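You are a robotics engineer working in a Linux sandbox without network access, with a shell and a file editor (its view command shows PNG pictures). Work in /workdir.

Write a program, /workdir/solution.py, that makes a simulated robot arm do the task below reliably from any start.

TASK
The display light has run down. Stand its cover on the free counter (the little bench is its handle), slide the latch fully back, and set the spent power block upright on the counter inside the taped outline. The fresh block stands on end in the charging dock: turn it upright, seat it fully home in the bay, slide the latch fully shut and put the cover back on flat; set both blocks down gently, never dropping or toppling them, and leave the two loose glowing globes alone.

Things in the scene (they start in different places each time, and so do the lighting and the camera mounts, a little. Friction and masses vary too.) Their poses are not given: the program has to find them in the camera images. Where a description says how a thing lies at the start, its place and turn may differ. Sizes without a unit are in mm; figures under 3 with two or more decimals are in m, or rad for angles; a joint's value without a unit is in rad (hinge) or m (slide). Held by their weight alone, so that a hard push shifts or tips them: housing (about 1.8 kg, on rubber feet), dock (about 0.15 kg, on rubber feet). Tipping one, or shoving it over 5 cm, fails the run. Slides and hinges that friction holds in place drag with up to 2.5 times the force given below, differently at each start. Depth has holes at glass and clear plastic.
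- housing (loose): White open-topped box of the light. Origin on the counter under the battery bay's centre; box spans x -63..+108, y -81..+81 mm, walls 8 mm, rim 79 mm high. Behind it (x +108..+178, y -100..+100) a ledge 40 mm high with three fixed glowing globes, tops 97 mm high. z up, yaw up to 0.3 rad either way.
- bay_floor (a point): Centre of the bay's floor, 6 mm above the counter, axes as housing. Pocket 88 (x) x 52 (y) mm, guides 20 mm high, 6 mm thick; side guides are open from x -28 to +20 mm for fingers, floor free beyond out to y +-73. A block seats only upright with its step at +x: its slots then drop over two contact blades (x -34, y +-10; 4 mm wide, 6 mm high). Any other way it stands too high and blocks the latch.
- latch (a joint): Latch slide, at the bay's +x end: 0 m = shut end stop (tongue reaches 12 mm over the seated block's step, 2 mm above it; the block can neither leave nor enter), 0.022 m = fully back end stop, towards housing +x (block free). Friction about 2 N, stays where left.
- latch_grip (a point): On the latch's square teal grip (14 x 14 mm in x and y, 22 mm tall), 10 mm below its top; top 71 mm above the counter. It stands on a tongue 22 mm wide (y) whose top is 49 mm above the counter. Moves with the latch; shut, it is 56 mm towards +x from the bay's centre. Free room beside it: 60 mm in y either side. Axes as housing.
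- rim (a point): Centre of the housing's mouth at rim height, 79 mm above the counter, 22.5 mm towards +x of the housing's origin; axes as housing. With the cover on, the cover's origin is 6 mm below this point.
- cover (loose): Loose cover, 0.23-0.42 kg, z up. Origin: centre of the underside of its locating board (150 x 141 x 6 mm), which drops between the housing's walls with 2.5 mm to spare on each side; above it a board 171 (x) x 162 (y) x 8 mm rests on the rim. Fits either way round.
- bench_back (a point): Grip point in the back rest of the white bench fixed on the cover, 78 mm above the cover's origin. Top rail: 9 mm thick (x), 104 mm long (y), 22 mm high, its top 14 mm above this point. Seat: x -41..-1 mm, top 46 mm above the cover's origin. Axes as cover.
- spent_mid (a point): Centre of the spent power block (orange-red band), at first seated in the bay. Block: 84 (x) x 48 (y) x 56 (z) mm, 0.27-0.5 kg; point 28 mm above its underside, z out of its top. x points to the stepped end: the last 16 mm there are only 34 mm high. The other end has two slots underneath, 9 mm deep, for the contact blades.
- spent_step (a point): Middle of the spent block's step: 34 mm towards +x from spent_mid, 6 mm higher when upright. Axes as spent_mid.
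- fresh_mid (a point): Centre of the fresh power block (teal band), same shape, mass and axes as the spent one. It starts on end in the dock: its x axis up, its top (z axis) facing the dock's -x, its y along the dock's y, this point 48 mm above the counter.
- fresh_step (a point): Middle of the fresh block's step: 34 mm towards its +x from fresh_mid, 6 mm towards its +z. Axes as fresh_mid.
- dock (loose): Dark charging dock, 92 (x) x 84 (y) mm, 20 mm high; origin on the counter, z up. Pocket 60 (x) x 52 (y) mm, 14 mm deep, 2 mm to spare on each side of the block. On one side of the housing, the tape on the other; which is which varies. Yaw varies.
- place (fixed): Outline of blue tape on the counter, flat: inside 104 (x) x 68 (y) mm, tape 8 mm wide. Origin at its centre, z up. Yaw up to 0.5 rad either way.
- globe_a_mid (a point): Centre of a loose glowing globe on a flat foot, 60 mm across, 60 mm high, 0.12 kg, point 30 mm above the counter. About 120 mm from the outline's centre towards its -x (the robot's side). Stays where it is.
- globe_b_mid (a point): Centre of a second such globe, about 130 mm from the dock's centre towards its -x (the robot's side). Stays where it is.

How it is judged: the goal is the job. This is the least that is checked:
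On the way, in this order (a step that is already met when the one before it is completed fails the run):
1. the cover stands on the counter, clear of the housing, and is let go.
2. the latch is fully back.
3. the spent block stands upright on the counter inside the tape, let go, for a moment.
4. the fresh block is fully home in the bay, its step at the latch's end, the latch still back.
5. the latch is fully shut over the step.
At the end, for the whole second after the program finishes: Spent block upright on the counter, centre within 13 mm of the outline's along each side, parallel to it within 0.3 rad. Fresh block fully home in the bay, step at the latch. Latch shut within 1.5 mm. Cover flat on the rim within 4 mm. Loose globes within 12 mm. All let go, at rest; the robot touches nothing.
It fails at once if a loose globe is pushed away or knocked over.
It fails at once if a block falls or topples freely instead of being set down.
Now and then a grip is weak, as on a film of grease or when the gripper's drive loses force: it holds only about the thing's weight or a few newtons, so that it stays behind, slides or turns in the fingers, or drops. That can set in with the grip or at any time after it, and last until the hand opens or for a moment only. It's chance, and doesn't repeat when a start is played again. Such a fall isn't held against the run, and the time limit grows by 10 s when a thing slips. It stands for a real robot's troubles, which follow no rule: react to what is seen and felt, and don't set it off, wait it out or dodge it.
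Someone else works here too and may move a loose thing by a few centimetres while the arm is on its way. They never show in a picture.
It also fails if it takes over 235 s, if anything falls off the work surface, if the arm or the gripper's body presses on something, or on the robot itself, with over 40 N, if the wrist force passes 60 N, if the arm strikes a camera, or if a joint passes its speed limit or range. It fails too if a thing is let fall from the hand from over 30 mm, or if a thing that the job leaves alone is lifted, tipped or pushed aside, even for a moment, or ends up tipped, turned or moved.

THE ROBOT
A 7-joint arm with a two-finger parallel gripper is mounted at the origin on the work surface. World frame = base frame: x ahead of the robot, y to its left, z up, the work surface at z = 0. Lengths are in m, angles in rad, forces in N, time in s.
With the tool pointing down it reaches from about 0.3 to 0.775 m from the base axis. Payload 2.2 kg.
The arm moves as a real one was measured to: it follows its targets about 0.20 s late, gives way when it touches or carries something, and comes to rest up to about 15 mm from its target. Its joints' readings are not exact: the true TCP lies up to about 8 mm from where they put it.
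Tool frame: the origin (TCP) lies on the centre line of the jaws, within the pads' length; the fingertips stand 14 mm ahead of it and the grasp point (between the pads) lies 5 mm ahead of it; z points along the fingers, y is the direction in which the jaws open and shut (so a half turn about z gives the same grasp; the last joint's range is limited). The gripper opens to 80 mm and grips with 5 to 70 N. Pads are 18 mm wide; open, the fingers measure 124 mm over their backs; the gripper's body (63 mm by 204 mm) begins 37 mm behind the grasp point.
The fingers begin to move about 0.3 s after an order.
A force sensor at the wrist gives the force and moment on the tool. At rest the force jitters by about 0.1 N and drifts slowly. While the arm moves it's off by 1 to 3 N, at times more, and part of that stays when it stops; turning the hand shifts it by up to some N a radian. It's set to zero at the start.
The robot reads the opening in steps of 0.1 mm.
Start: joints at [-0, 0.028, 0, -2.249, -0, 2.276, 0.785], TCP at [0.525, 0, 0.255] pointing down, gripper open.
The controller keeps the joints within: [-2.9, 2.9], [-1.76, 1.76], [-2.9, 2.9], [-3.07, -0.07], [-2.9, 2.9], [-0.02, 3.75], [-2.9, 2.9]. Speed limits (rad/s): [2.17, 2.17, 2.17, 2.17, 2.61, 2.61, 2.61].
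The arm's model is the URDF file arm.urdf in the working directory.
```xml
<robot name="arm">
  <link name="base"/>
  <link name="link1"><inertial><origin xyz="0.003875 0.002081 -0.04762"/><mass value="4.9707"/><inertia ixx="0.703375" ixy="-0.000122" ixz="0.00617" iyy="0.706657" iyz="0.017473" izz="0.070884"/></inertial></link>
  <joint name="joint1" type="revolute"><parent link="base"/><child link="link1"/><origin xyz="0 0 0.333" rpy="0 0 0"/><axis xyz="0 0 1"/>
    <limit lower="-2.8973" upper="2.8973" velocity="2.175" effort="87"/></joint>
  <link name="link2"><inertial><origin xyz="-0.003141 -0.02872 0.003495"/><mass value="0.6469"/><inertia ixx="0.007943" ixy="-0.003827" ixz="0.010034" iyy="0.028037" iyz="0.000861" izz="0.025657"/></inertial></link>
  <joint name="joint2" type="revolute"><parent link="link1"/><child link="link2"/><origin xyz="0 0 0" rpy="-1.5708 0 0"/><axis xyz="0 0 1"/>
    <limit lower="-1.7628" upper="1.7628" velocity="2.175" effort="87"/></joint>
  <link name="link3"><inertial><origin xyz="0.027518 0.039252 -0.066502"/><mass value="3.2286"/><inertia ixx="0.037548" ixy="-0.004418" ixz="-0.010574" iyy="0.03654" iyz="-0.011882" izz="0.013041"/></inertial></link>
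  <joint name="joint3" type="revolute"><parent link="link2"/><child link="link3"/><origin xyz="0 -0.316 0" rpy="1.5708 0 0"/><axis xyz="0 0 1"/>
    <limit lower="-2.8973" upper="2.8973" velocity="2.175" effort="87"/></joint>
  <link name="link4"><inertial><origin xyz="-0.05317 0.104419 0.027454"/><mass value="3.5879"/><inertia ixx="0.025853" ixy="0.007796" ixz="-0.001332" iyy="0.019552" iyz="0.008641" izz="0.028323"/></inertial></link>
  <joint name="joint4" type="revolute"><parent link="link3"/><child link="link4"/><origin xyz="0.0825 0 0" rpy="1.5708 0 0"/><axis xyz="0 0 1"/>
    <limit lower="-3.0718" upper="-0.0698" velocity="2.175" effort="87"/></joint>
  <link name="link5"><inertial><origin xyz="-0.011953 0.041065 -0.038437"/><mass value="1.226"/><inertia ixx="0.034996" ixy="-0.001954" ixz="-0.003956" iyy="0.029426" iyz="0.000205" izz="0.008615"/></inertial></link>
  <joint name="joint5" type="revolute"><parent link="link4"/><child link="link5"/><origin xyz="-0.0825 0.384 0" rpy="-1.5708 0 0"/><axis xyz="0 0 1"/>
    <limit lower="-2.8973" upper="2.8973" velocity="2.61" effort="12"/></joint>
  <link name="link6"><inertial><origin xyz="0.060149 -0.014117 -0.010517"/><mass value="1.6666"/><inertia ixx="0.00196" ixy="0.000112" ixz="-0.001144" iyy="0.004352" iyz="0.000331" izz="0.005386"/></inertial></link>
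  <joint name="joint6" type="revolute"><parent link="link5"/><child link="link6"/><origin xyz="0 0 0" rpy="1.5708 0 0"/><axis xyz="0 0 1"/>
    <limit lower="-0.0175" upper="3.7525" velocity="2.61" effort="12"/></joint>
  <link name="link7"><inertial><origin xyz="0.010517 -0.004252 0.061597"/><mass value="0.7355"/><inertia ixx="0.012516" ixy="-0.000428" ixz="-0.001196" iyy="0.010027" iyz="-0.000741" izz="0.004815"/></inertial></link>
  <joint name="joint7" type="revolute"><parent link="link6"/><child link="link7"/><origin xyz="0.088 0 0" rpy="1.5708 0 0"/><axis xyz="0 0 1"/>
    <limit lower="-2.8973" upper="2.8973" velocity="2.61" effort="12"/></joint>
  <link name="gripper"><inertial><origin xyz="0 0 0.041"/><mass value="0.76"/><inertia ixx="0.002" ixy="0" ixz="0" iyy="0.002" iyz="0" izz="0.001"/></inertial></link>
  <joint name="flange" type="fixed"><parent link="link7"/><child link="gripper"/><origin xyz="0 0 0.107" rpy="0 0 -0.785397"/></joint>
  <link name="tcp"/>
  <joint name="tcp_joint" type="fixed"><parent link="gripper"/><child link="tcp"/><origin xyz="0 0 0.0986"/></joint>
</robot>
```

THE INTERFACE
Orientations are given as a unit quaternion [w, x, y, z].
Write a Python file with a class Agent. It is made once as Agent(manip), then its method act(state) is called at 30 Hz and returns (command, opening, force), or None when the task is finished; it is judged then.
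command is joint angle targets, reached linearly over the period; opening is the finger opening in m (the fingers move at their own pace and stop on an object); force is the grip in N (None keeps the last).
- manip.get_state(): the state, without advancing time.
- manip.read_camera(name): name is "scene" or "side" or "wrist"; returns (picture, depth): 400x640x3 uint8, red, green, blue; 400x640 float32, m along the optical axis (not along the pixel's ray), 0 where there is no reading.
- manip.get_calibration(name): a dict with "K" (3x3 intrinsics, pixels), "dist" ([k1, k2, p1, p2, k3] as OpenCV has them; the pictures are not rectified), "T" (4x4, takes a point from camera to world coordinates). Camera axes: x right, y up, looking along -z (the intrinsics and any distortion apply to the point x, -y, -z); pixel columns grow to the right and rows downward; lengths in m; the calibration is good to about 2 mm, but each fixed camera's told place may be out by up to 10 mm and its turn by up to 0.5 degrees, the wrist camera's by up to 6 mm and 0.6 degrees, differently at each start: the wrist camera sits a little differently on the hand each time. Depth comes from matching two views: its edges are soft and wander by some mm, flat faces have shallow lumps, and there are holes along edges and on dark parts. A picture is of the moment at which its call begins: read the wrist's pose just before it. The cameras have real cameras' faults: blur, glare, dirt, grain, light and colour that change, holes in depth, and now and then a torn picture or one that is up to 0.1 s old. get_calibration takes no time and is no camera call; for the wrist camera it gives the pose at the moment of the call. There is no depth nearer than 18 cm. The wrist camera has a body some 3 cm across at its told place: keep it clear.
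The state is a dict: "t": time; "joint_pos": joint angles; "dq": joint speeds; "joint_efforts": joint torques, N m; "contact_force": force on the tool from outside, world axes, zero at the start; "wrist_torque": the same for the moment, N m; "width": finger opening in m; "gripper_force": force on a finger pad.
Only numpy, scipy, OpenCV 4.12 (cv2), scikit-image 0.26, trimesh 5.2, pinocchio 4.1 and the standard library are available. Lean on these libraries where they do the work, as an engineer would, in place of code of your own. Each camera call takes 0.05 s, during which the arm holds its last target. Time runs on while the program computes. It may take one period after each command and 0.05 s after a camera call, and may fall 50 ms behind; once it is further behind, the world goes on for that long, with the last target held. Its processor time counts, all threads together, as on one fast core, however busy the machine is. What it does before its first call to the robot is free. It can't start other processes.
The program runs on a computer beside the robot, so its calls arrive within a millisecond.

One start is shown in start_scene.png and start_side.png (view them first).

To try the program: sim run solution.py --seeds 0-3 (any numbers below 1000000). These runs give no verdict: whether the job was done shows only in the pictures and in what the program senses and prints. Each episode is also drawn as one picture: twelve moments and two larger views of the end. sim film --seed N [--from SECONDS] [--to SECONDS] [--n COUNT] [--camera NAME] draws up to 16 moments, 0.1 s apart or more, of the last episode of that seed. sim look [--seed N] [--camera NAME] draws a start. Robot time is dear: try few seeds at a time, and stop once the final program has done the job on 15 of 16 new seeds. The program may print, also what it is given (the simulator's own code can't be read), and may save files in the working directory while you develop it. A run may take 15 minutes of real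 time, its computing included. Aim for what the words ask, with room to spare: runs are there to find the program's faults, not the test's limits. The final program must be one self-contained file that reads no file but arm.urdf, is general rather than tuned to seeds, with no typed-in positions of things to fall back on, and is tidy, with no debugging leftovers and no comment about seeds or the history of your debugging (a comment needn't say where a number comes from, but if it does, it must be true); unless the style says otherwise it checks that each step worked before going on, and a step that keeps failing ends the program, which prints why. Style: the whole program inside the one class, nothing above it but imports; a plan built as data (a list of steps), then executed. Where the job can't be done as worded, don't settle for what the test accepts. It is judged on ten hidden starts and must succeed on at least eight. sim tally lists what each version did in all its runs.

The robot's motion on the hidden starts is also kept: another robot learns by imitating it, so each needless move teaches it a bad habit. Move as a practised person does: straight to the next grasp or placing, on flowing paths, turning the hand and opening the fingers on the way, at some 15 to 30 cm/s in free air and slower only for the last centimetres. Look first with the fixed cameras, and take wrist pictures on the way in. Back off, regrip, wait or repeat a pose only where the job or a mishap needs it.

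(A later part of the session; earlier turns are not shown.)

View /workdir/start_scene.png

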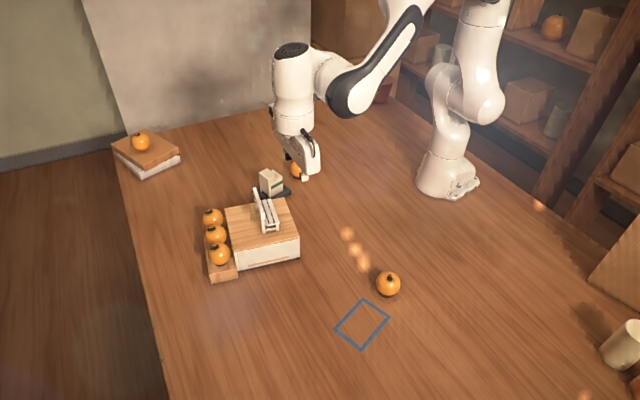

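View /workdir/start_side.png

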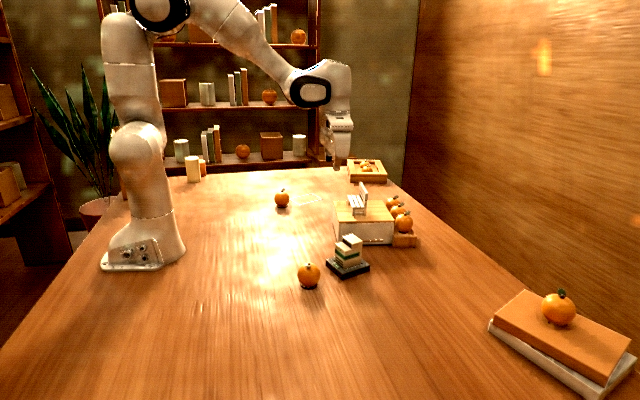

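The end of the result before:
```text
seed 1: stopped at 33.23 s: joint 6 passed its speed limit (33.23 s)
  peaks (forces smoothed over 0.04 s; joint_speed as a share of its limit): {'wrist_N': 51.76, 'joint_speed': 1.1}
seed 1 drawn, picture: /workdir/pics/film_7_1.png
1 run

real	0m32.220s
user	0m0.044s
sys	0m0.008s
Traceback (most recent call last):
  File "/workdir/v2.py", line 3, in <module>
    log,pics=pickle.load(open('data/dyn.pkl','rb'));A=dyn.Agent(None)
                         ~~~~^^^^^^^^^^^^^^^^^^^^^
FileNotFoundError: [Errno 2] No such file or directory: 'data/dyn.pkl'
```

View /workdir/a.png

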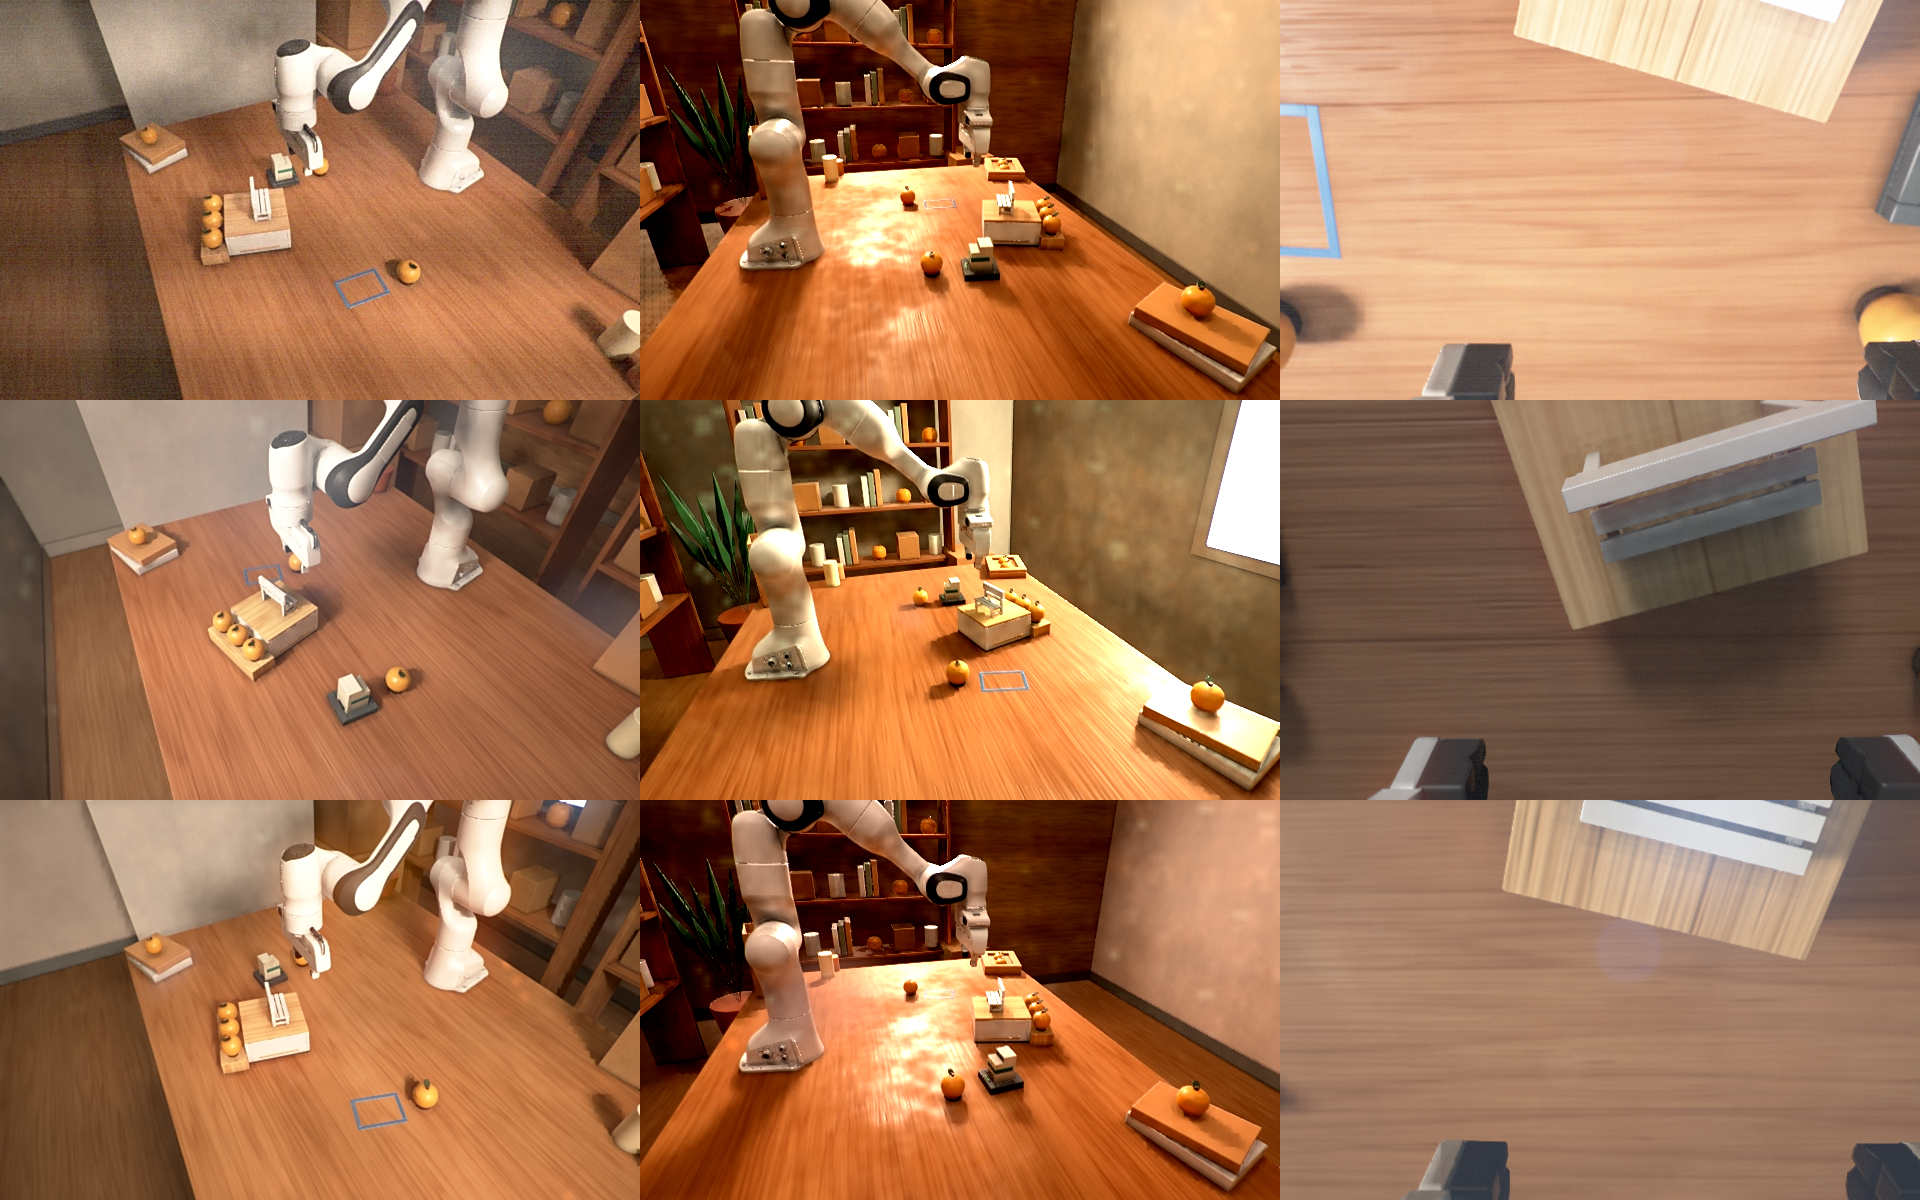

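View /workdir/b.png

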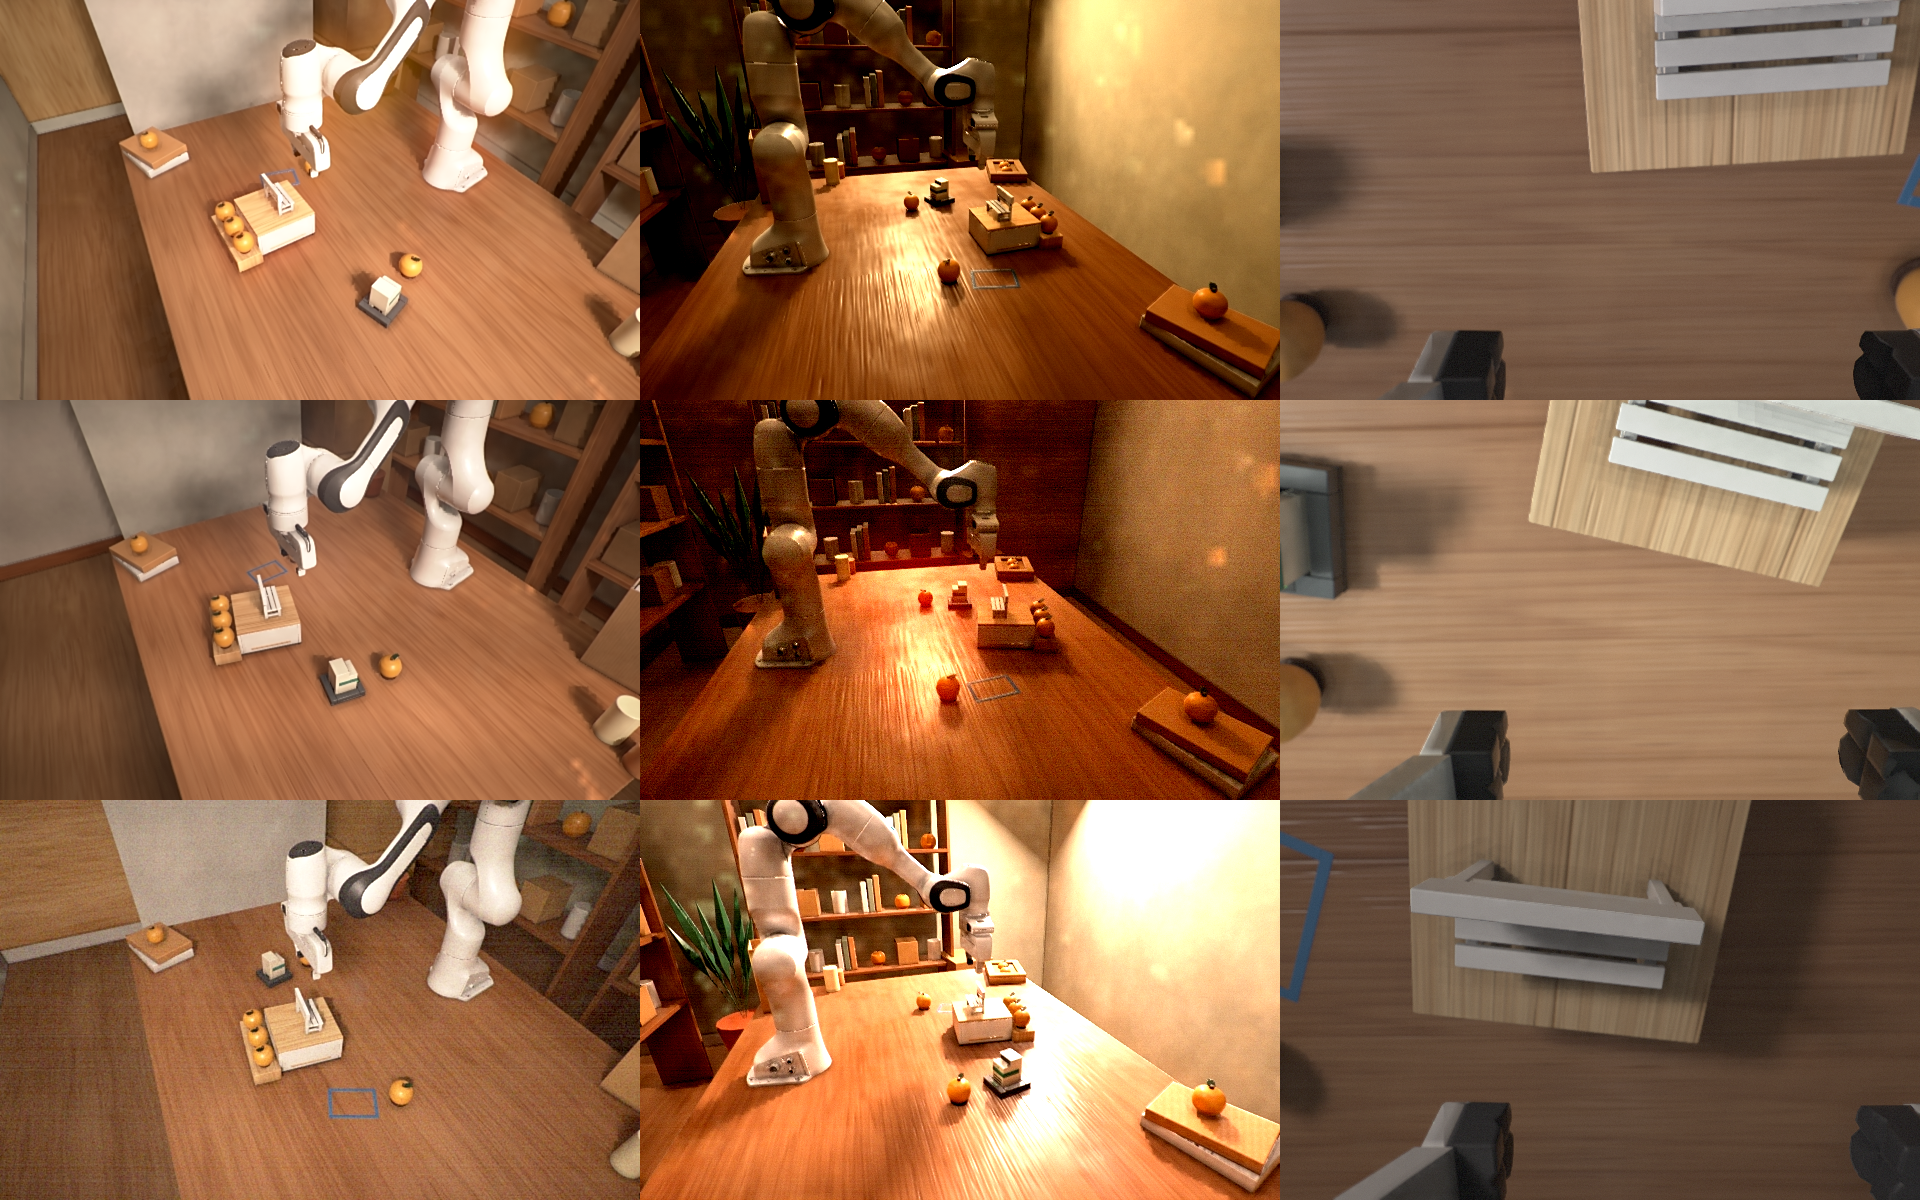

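```bash
cd /workdir; cat > t.py <<'E'
import dyn,numpy as np
class M:
    get_state=lambda s:0
    get_calibration=lambda s,n:0
    read_camera=lambda s,n:(0,0)
A=dyn.Agent(M());A.q=np.array([0,.028,0,-2.249,0,2.276,.785]);Q=[]
for _ in A.run(): Q.append(A.q)
Q=np.array(Q);v=abs(np.diff(Q,axis=0))*30;print(len(Q)/30,v.max(0),v.argmax(0)/30);print(Q[::45].round(2))
E
python t.py
```

View /workdir/pics/film_7_1.png

```text
41.1 [ 269.78375955 1053.63823422  451.44892509 1734.93213392   75.84415086
  688.21530886  478.75566659] [32.73333333 32.73333333 32.73333333 32.73333333 32.73333333 32.73333333
 32.73333333]
[[-0.000e+00  3.000e-02  0.000e+00 -2.250e+00 -0.000e+00  2.280e+00
   7.800e-01]
 [-8.000e-02  2.200e-01  8.000e-02 -1.870e+00 -2.000e-02  2.100e+00
  -8.400e-01]
 [-9.000e-02  2.400e-01  1.000e-01 -1.830e+00 -3.000e-02  2.080e+00
  -1.000e+00]
 [-9.000e-02  3.500e-01  9.000e-02 -1.920e+00 -4.000e-02  2.270e+00
  -9.900e-01]
 [-3.000e-02  2.100e-01  1.900e-01 -2.270e+00  3.500e-01  2.750e+00
  -6.300e-01]
 [-8.000e-02  7.300e-01  9.500e-01 -2.290e+00  9.700e-01  4.210e+00
  -0.000e+00]
 [-5.000e-02  8.200e-01  8.900e-01 -2.230e+00  9.000e-01  4.210e+00
   0.000e+00]
 [-3.000e-02  8.800e-01  8.400e-01 -2.180e+00  8.500e-01  4.210e+00
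   0.000e+00]
 [ 3.000e-02  1.190e+00  1.130e+00 -1.020e+00  2.070e+00  4.510e+00
  -1.530e+00]
 [ 1.500e-01  1.290e+00  1.140e+00 -7.200e-01  2.080e+00  4.660e+00
  -1.670e+00]
 [-1.080e+00  7.100e-01  1.400e+00 -2.190e+00  2.280e+00  4.150e+00
  -1.530e+00]
 [-1.070e+00  7.200e-01  1.390e+00 -2.180e+00  2.280e+00  4.160e+00
  -1.540e+00]
 [-9.900e-01  7.700e-01  1.340e+00 -2.080e+00  2.260e+00  4.200e+00
  -1.560e+00]
 [-1.060e+00  7.200e-01  1.380e+00 -2.160e+00  2.270e+00  4.170e+00
  -1.540e+00]
 [-1.080e+00  7.100e-01  1.400e+00 -2.190e+00  2.280e+00  4.150e+00
  -1.530e+00]
 [-1.000e+00  7.000e-01  1.390e+00 -2.190e+00  2.290e+00  4.150e+00
  -1.470e+00]
 [-1.050e+00  7.000e-01  1.400e+00 -2.190e+00  2.290e+00  4.150e+00
  -1.510e+00]
 [-1.080e+00  7.100e-01  1.410e+00 -2.190e+00  2.280e+00  4.150e+00
  -1.530e+00]
 [-1.130e+00  6.900e-01  1.470e+00 -2.170e+00  2.330e+00  4.210e+00
  -1.570e+00]
 [-1.100e+00  7.000e-01  1.440e+00 -2.180e+00  2.310e+00  4.180e+00
  -1.550e+00]
 [-1.090e+00  7.200e-01  1.400e+00 -2.180e+00  2.280e+00  4.160e+00
  -1.550e+00]
 [-8.400e-01  1.220e+00  1.200e+00 -9.300e-01  2.070e+00  4.640e+00
  -2.350e+00]
 [ 8.340e+00 -3.362e+01 -1.331e+01 -5.832e+01  4.010e+00 -1.805e+01
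   1.346e+01]
 [ 8.280e+00 -3.368e+01 -1.331e+01 -5.843e+01  4.030e+00 -1.810e+01
   1.347e+01]
 [ 8.270e+00 -3.368e+01 -1.331e+01 -5.845e+01  4.030e+00 -1.811e+01
   1.348e+01]
 [ 8.310e+00 -3.370e+01 -1.332e+01 -5.848e+01  4.040e+00 -1.812e+01
   1.353e+01]
 [ 8.280e+00 -3.367e+01 -1.331e+01 -5.843e+01  4.030e+00 -1.810e+01
   1.347e+01]
 [ 8.280e+00 -3.368e+01 -1.331e+01 -5.843e+01  4.030e+00 -1.810e+01
   1.347e+01]]
```

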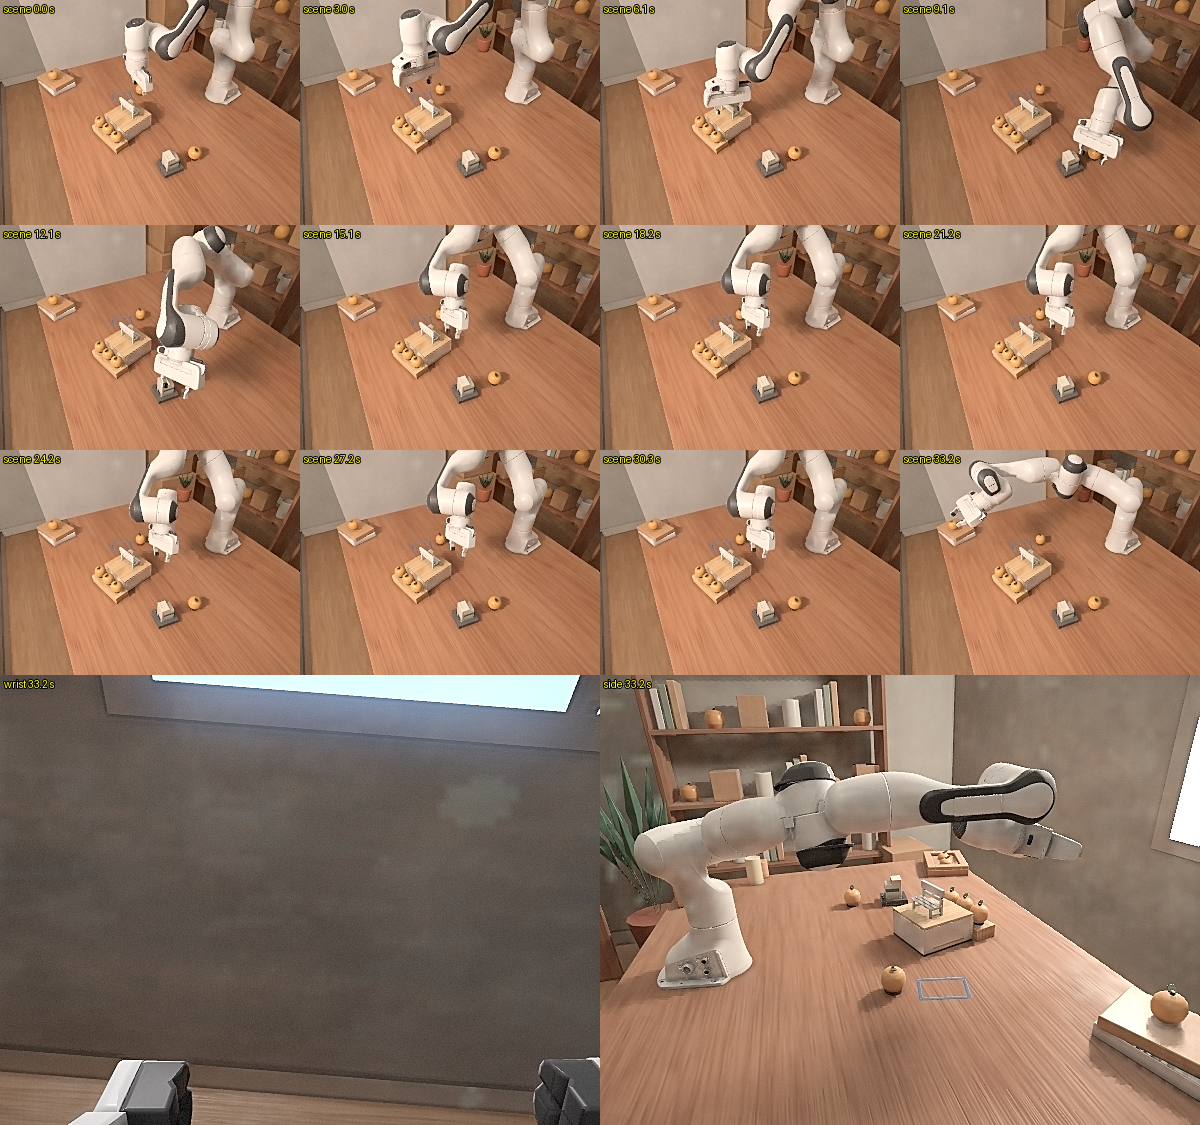

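```bash
cd /workdir; cat > cap.py <<'E'
import numpy as np, pickle
class Agent:
    def __init__(s,m): s.m=m
    def act(s,st):
        d={'st':st}
        for c in ('scene','side','wrist'):
            d[c]=[ (s.m.get_calibration(c),)+tuple(s.m.read_camera(c)) for _ in range(2)]
        k='%.6f'%d['scene'][0][0]['T'][0,3]
        pickle.dump(d,open('data/cap_%s.pkl'%k,'wb')); print('KEY',k)
E
sim run cap.py --seeds 6-17 > o.txt; python - <<'E'
import re,os
for s,k in re.findall(r'seed (\d+): ran.*?KEY (\S+)',open('o.txt').read(),re.S): os.rename('data/cap_%s.pkl'%k,'data/s%s.pkl'%s)
import pickle,numpy as np,cv2
D=[pickle.load(open('data/s%d.pkl'%i,'rb')) for i in range(18)]
cv2.imwrite('a.png',np.vstack([np.hstack([d['scene'][0][1][120:380,150:470] for d in D[i:i+6]]) for i in (0,6,12)])[...,::-1])
def f(d):
    im=(255*(d['wrist'][0][1]/255.)**.6).astype(np.uint8)
    for j,col in ((0,(0,255,0)),(1,(255,0,0))):
        m=cv2.medianBlur((d['wrist'][j][2]==0).astype(np.uint8),5)
        cv2.drawContours(im,cv2.findContours(m,cv2.RETR_LIST,cv2.CHAIN_APPROX_NONE)[0],-1,col,1)
    return im[270:]
cv2.imwrite('b.png',np.vstack([np.hstack([f(d) for d in D[i:i+3]]) for i in range(0,18,3)])[...,::-1])
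E
```

View /workdir/a.png

View /workdir/b.png

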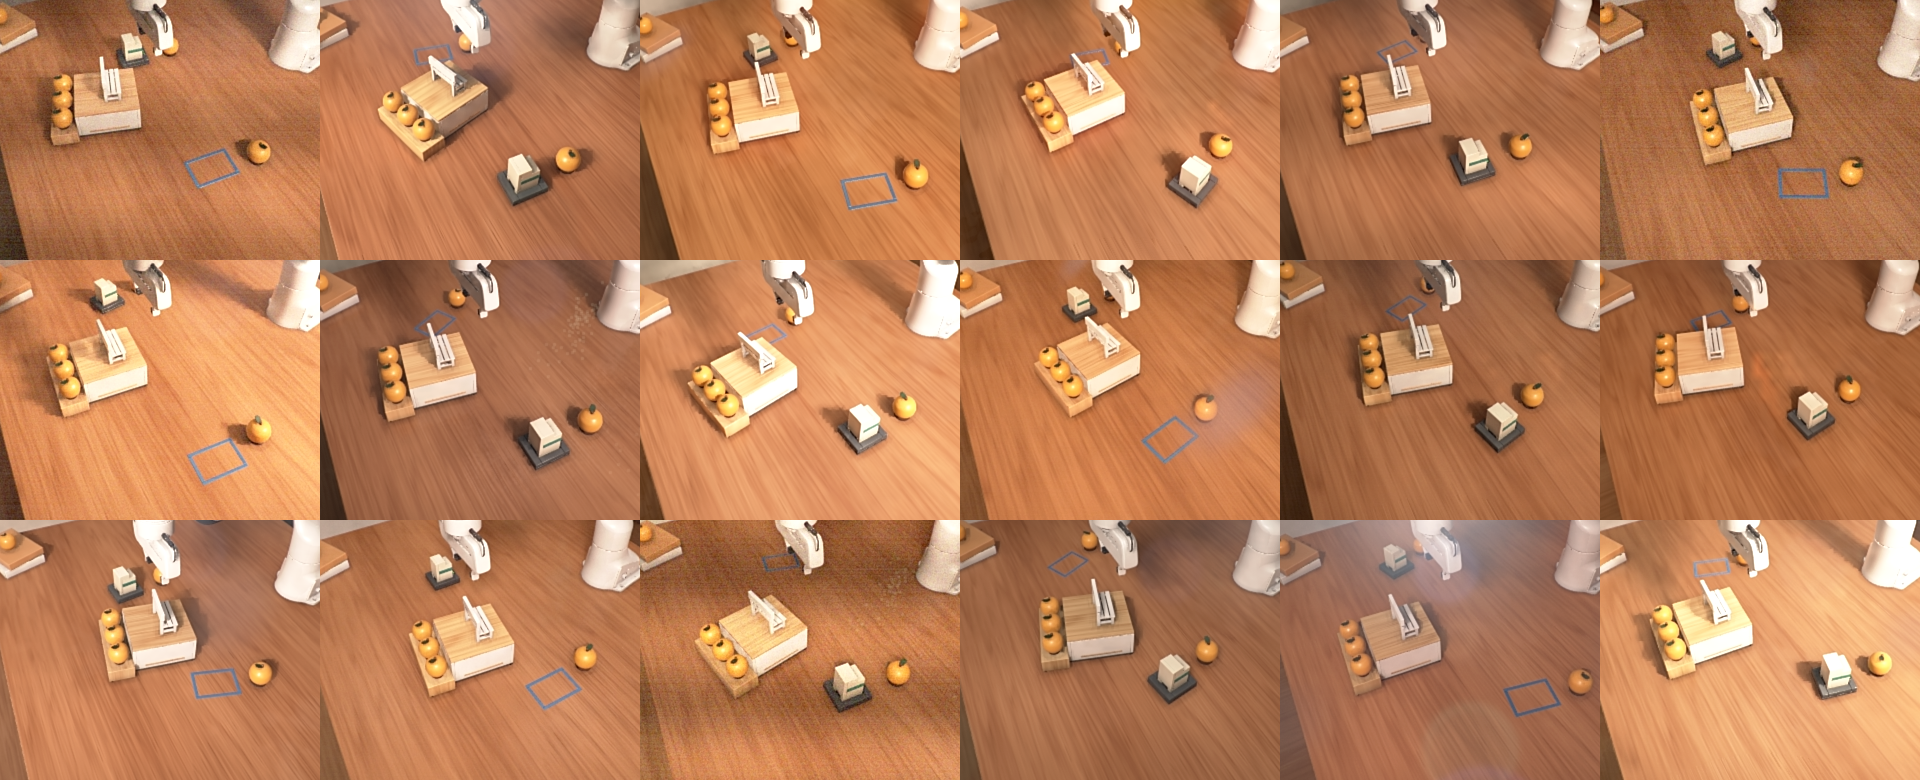

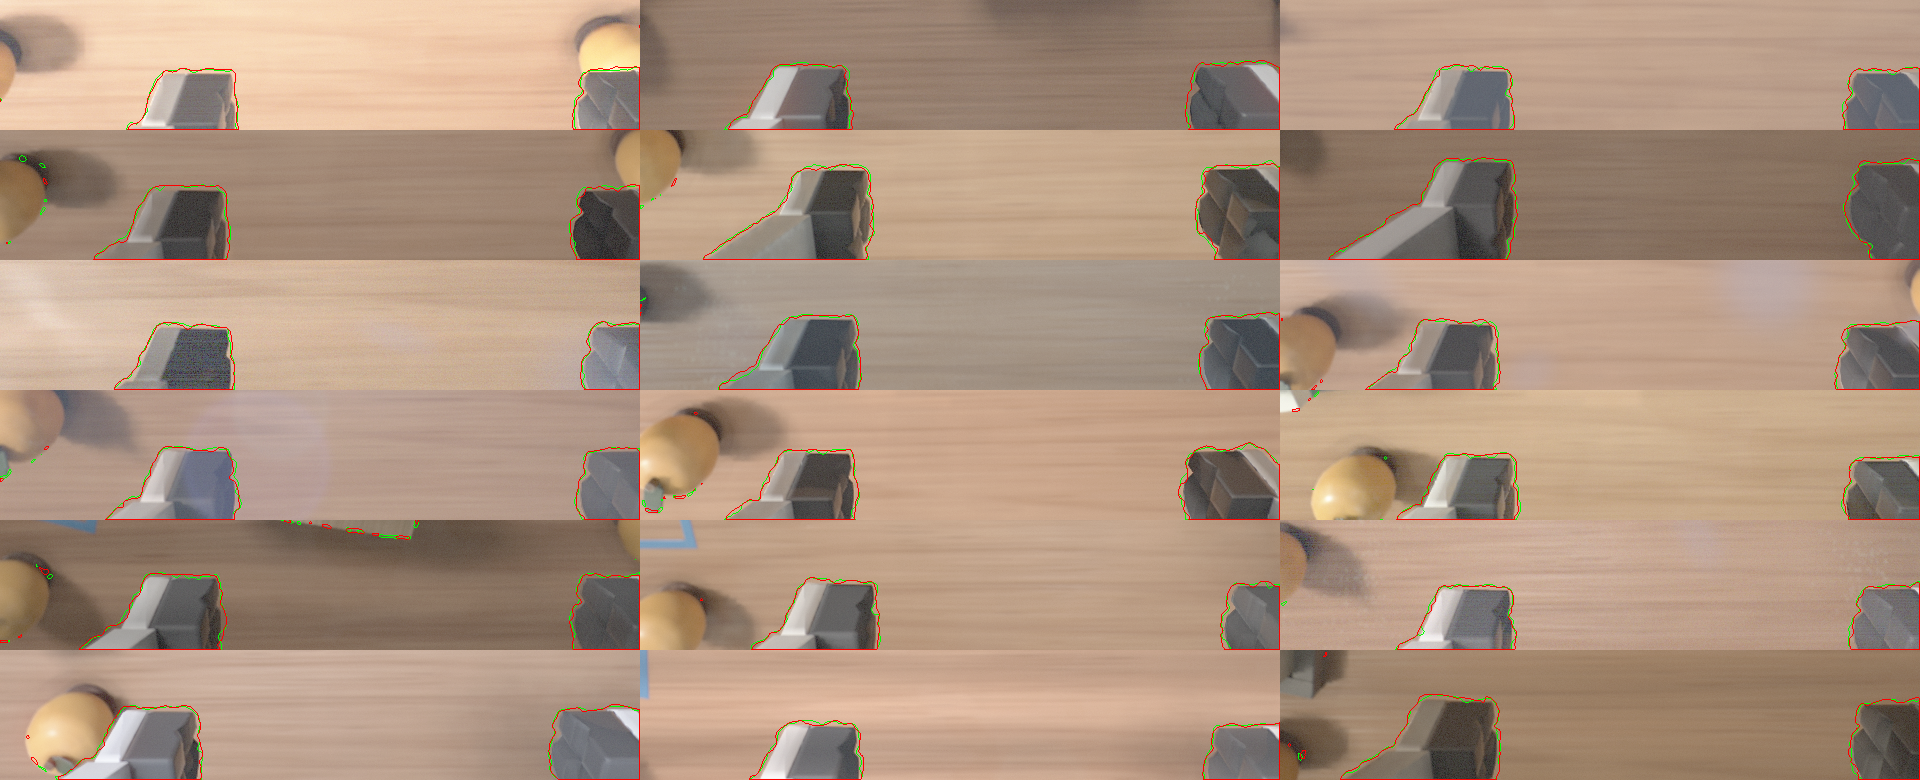

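```bash
cd /workdir; cat > t.py <<'E'
import pickle,numpy as np,cv2,dyn,time
from scipy.optimize import least_squares
from scipy import ndimage as ni
np.set_printoptions(precision=3,suppress=True,linewidth=200)
def cloud(cal,dep):
    v,u=np.mgrid[:400,:640]
    p=cv2.undistortPoints(np.stack([u,v],-1).reshape(-1,1,2).astype(np.float32),cal['K'],cal['dist']).reshape(400,640,2)
    P=np.dstack([p[...,0],-p[...,1],-np.ones((400,640))])*dep[...,None]
    return P@cal['T'][:3,:3].T+cal['T'][:3,3]
def plane(P):
    Q=P[(abs(P[:,2])<.03)&(P[:,0]>.2)&(P[:,0]<.85)&(abs(P[:,1])<.5)];A=np.c_[Q[:,0]-.55,Q[:,1],np.ones(len(Q))];k=np.ones(len(Q),bool)
    for th in (.012,.006,.005): c=np.linalg.lstsq(A[k],Q[k,2],rcond=None)[0];r=Q[:,2]-A@c;k=abs(r)<th
    return c,r[k].std()
def sdf(p,B):
    B=np.array(B)/1e3;d=np.maximum(B[:,::2]-p[:,None],p[:,None]-B[:,1::2]);return (np.linalg.norm(np.maximum(d,0),axis=2)+np.minimum(d.max(2),0)).min(1)
def fit(Q,B,x):
    def r(x):
        c,s=np.cos(x[2]),np.sin(x[2]);return sdf((Q-[x[0],x[1],0])@np.array([[c,-s,0],[s,c,0],[0,0,1]]),B)
    return least_squares(r,x,loss='cauchy',f_scale=.003,x_scale=[1,1,10]).x
F=[]
for i in range(18):
    d=pickle.load(open('data/s%d.pkl'%i,'rb'))
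    cal,im,dep=d['wrist'][0];m=cv2.medianBlur((dep==0).astype(np.uint8),5);L=ni.label(m)[0];f=[]
    for sg,sl in ((1,slice(0,400)),(-1,slice(400,640))):
        b=np.bincount(L[-1,sl]);b[0]=0;M=L==b.argmax();top=np.nonzero(M.any(1))[0][0]
        rows=M[top+15:top+40];u=np.mean(639-rows[:,::-1].argmax(1)) if sg>0 else rows.argmax(1).mean()
        cols=(int(u)-sg*np.arange(18,55)).clip(0,639);f+=[u,M[:,cols].argmax(0).mean()]
    c,sd=plane(cloud(cal,dep)[dep>0]);F.append(np.r_[f,c*1e3]);print(i,np.array(f).round(1),c*1e3,round(sd*1e3,2))
    for cam in ('scene','side'):
        cal,im,dep=d[cam][0];P=cloud(cal,dep);k=np.ones((3,3),np.uint8);dm=cv2.medianBlur(dep,3);ok=(dep>0)&(cv2.dilate(dm,k)-cv2.erode(dm,k)<.022*dep);P=P[ok];c,sd=plane(P);P[:,2]-=np.c_[P[:,0]-.55,P[:,1],np.ones(len(P))]@c
        Q=P[(P[:,2]>.012)&(P[:,2]<.1)&(P[:,0]>.3)&(P[:,0]<.9)&(abs(P[:,1])<.45)]
        H=Q[abs(Q[:,1])<.15];h=np.median(H[H[:,2]>.08],0);h=fit(H,[[-63,108,-81,81,0,87],[108,178,-100,100,0,40],[120,166,-90,90,40,92]],[h[0]-.03,h[1],0])
        E=Q[(abs(Q[:,1]-h[1])>.17)&(Q[:,0]<.68)];b=np.median(E[E[:,2]>.072],0)
        try: b=fit(E[np.linalg.norm(E[:,:2]-b[:2],axis=1)<.08],[[-46,46,-42,42,0,20],[-28,28,-24,24,6,74],[-6,28,-24,24,6,90]],[b[0],b[1],0])
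        except Exception: pass
        print('     ',cam,c*1e3,round(sd*1e3,1),'H',h,'D',b,'az %.2f r %.2f'%(np.arctan2(b[1],b[0]),np.hypot(*b[:2])))
F=np.array(F);print(F.mean(0),F.std(0),(F.max(0)+F.min(0))/2)
A=dyn.Agent(None);print(np.linalg.inv(A.fk(d['st']['joint_pos']))@d['wrist'][0][0]['T']*1000)
E
python t.py 2>&1 | grep -v -i warn
```

```text
0 [235.3 339.6 578.  339.7] [10.3   -2.603  5.719] 0.82
      scene [-6.014  5.62   0.363] 2.2 H [ 0.613 -0.035 -0.287] D [ 0.47  -0.232  0.007] az -0.46 r 0.52
      side [-6.257  3.826 -0.999] 2.0 H [ 0.616 -0.034 -0.287] D [ 0.479 -0.229 -0.148] az -0.45 r 0.53
1 [207.5 334.  550.4 332.6] [ 9.498 -8.606  3.823] 0.8
      scene [ 1.429  3.991 -8.783] 2.2 H [ 0.562 -0.024  0.26 ] D [ 0.523  0.29  -0.131] az 0.51 r 0.60
      side [-3.025 -0.089 -7.561] 2.0 H [ 0.562 -0.029  0.268] D [0.526 0.283 0.259] az 0.49 r 0.60
2 [229.8 337.2 568.  340.7] [ 12.165 -16.283   2.411] 0.79
      scene [ 0.452  8.669 -9.437] 2.2 H [ 0.598 -0.011 -0.248] D [ 0.519 -0.276 -0.012] az -0.49 r 0.59
      side [7.119 3.477 3.609] 2.1 H [ 0.605 -0.013 -0.242] D [ 0.531 -0.278  0.079] az -0.48 r 0.60
3 [225.7 325.6 575.1 326.4] [ 9.028 -6.662  5.27 ] 0.81
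      scene [ 2.826 -2.247 -3.787] 2.2 H [ 0.575 -0.05   0.057] D [0.475 0.317 0.377] az 0.59 r 0.57
      side [  1.176  -8.21  -10.368] 2.0 H [ 0.579 -0.044  0.054] D [0.478 0.326 0.413] az 0.60 r 0.58
4 [229.4 306.  561.  305.9] [ 8.981 -8.253 -0.532] 0.84
      scene [-3.672  1.07   6.789] 2.2 H [ 0.57  -0.029 -0.25 ] D [ 0.51   0.247 -0.131] az 0.45 r 0.57
      side [-4.398  3.853 -0.702] 2.1 H [ 0.574 -0.037 -0.249] D [ 0.512  0.245 -0.221] az 0.45 r 0.57
5 [233.8 298.8 572.  302.5] [ 12.497 -12.212  -2.212] 0.81
      scene [-3.432 -3.217  3.68 ] 2.2 H [ 0.533  0.041 -0.142] D [ 0.526 -0.277  0.295] az -0.48 r 0.59
      side [2.578 4.59  8.828] 2.0 H [ 0.531  0.038 -0.125] D [ 0.513 -0.275  0.245] az -0.49 r 0.58
6 [230.3 334.3 587.9 333.8] [ 9.122 -7.684  5.126] 0.78
      scene [3.999 0.528 3.93 ] 2.2 H [ 0.617 -0.022 -0.078] D [ 0.527 -0.334  0.18 ] az -0.57 r 0.62
      side [ 6.376 -0.125  3.562] 2.0 H [ 0.617 -0.021 -0.072] D [ 0.519 -0.333  0.182] az -0.57 r 0.62
7 [216.3 325.5 565.1 325.5] [  5.797 -12.515   4.025] 0.79
      scene [-4.67   2.217 -2.367] 2.2 H [ 0.596 -0.015 -0.161] D [ 0.486  0.301 -0.033] az 0.55 r 0.57
      side [-1.327  1.257 -0.817] 2.0 H [ 0.605 -0.008 -0.162] D [0.49  0.308 0.088] az 0.56 r 0.58
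8 [216.7 331.5 562.9 333.7] [ 10.217 -16.627   2.401] 0.84
      scene [ 5.28  -6.857 -0.158] 2.2 H [ 0.606 -0.029  0.175] D [ 0.467  0.262 -0.005] az 0.51 r 0.54
      side [-3.458 -5.074 -4.498] 2.0 H [ 0.601 -0.034  0.168] D [0.464 0.254 0.291] az 0.50 r 0.53
9 [235.7 328.1 582.  327.9] [ 17.996 -12.94    5.47 ] 0.82
      scene [ 2.685  5.944 -2.436] 2.2 H [ 0.537 -0.021  0.159] D [ 0.51  -0.307  0.228] az -0.54 r 0.60
      side [-4.277  6.631  0.111] 2.0 H [ 0.535 -0.026  0.178] D [ 0.507 -0.31   0.194] az -0.55 r 0.59
10 [215.  330.7 544.8 328.7] [11.698 -5.618  1.615] 0.84
      scene [4.882 3.395 1.643] 2.2 H [ 0.568  0.01  -0.22 ] D [0.483 0.291 0.255] az 0.54 r 0.56
      side [-3.008  6.689  7.329] 2.0 H [ 0.565  0.008 -0.21 ] D [0.481 0.29  0.243] az 0.54 r 0.56
11 [235.5 335.8 568.1 337.2] [  9.86  -19.597   1.561] 0.83
      scene [-3.237 -2.238 -2.253] 2.2 H [ 0.599 -0.041 -0.288] D [0.45  0.239 0.107] az 0.49 r 0.51
      side [0.031 3.621 7.761] 2.1 H [ 0.603 -0.035 -0.28 ] D [0.454 0.247 0.192] az 0.50 r 0.52
12 [221.2 326.2 576.1 325.5] [10.701 -6.6    5.609] 0.87
      scene [ 5.712 -4.576 -6.181] 2.2 H [ 0.508  0.037 -0.194] D [ 0.535 -0.225  0.094] az -0.40 r 0.58
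      side [-1.991 -1.356  0.816] 2.0 H [ 0.502  0.045 -0.173] D [ 0.524 -0.214  0.172] az -0.39 r 0.57
13 [234.6 329.7 585.8 333.8] [ 17.292 -15.833   4.94 ] 0.83
      scene [ 3.608 -1.947 -2.491] 2.2 H [ 0.518  0.075 -0.135] D [ 0.474 -0.268 -0.031] az -0.52 r 0.54
      side [-8.562  0.933  0.942] 2.1 H [ 0.525  0.075 -0.131] D [ 0.478 -0.263 -0.009] az -0.50 r 0.55
14 [230.7 334.8 576.3 335.3] [14.067 -6.579  2.562] 0.82
      scene [ 2.204  7.34  -5.702] 2.2 H [0.612 0.027 0.218] D [ 0.507  0.266 -0.032] az 0.48 r 0.57
      side [ 2.537 -2.249 -1.914] 2.0 H [0.607 0.015 0.213] D [ 0.506  0.251 -0.073] az 0.46 r 0.57
15 [198.6 327.1 552.4 328.5] [ 2.844 -6.879  6.357] 0.84
      scene [ 1.435  5.407 -6.485] 2.2 H [ 0.548  0.017 -0.273] D [0.463 0.241 0.185] az 0.48 r 0.52
      side [-4.258 -0.319 -4.704] 2.0 H [ 0.553  0.018 -0.267] D [0.47  0.243 0.171] az 0.48 r 0.53
16 [218.2 341.5 569.2 344.6] [  9.032 -14.42    4.259] 0.78
      scene [  0.989   4.806 -11.636] 2.2 H [ 0.618  0.019 -0.092] D [ 0.508 -0.341  0.34 ] az -0.59 r 0.61
      side [ 4.133 -0.833  3.808] 2.0 H [ 0.62   0.003 -0.09 ] D [ 0.508 -0.357  0.269] az -0.61 r 0.62
17 [216.8 318.3 575.2 320.5] [ 11.669 -16.114   5.212] 0.81
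      scene [ 2.562 -0.142  3.318] 2.2 H [ 0.597 -0.017 -0.076] D [ 0.423  0.278 -0.275] az 0.58 r 0.51
      side [ 0.1   -2.416  1.935] 2.0 H [ 0.583 -0.025 -0.078] D [ 0.41   0.269 -0.193] az 0.58 r 0.49
[223.951 328.044 569.456 329.047  10.709 -10.89    3.534] [10.431 10.682 11.53  10.601  3.453  4.717  2.268] [217.16  320.149 566.34  323.554  10.42  -11.1     2.072]
[[  -0.085  934.478  356.021   77.478]
 [1000.       0.173   -0.214  -18.462]
 [  -0.262  356.021 -934.478  -79.139]
 [   0.       0.       0.    1000.   ]]
```

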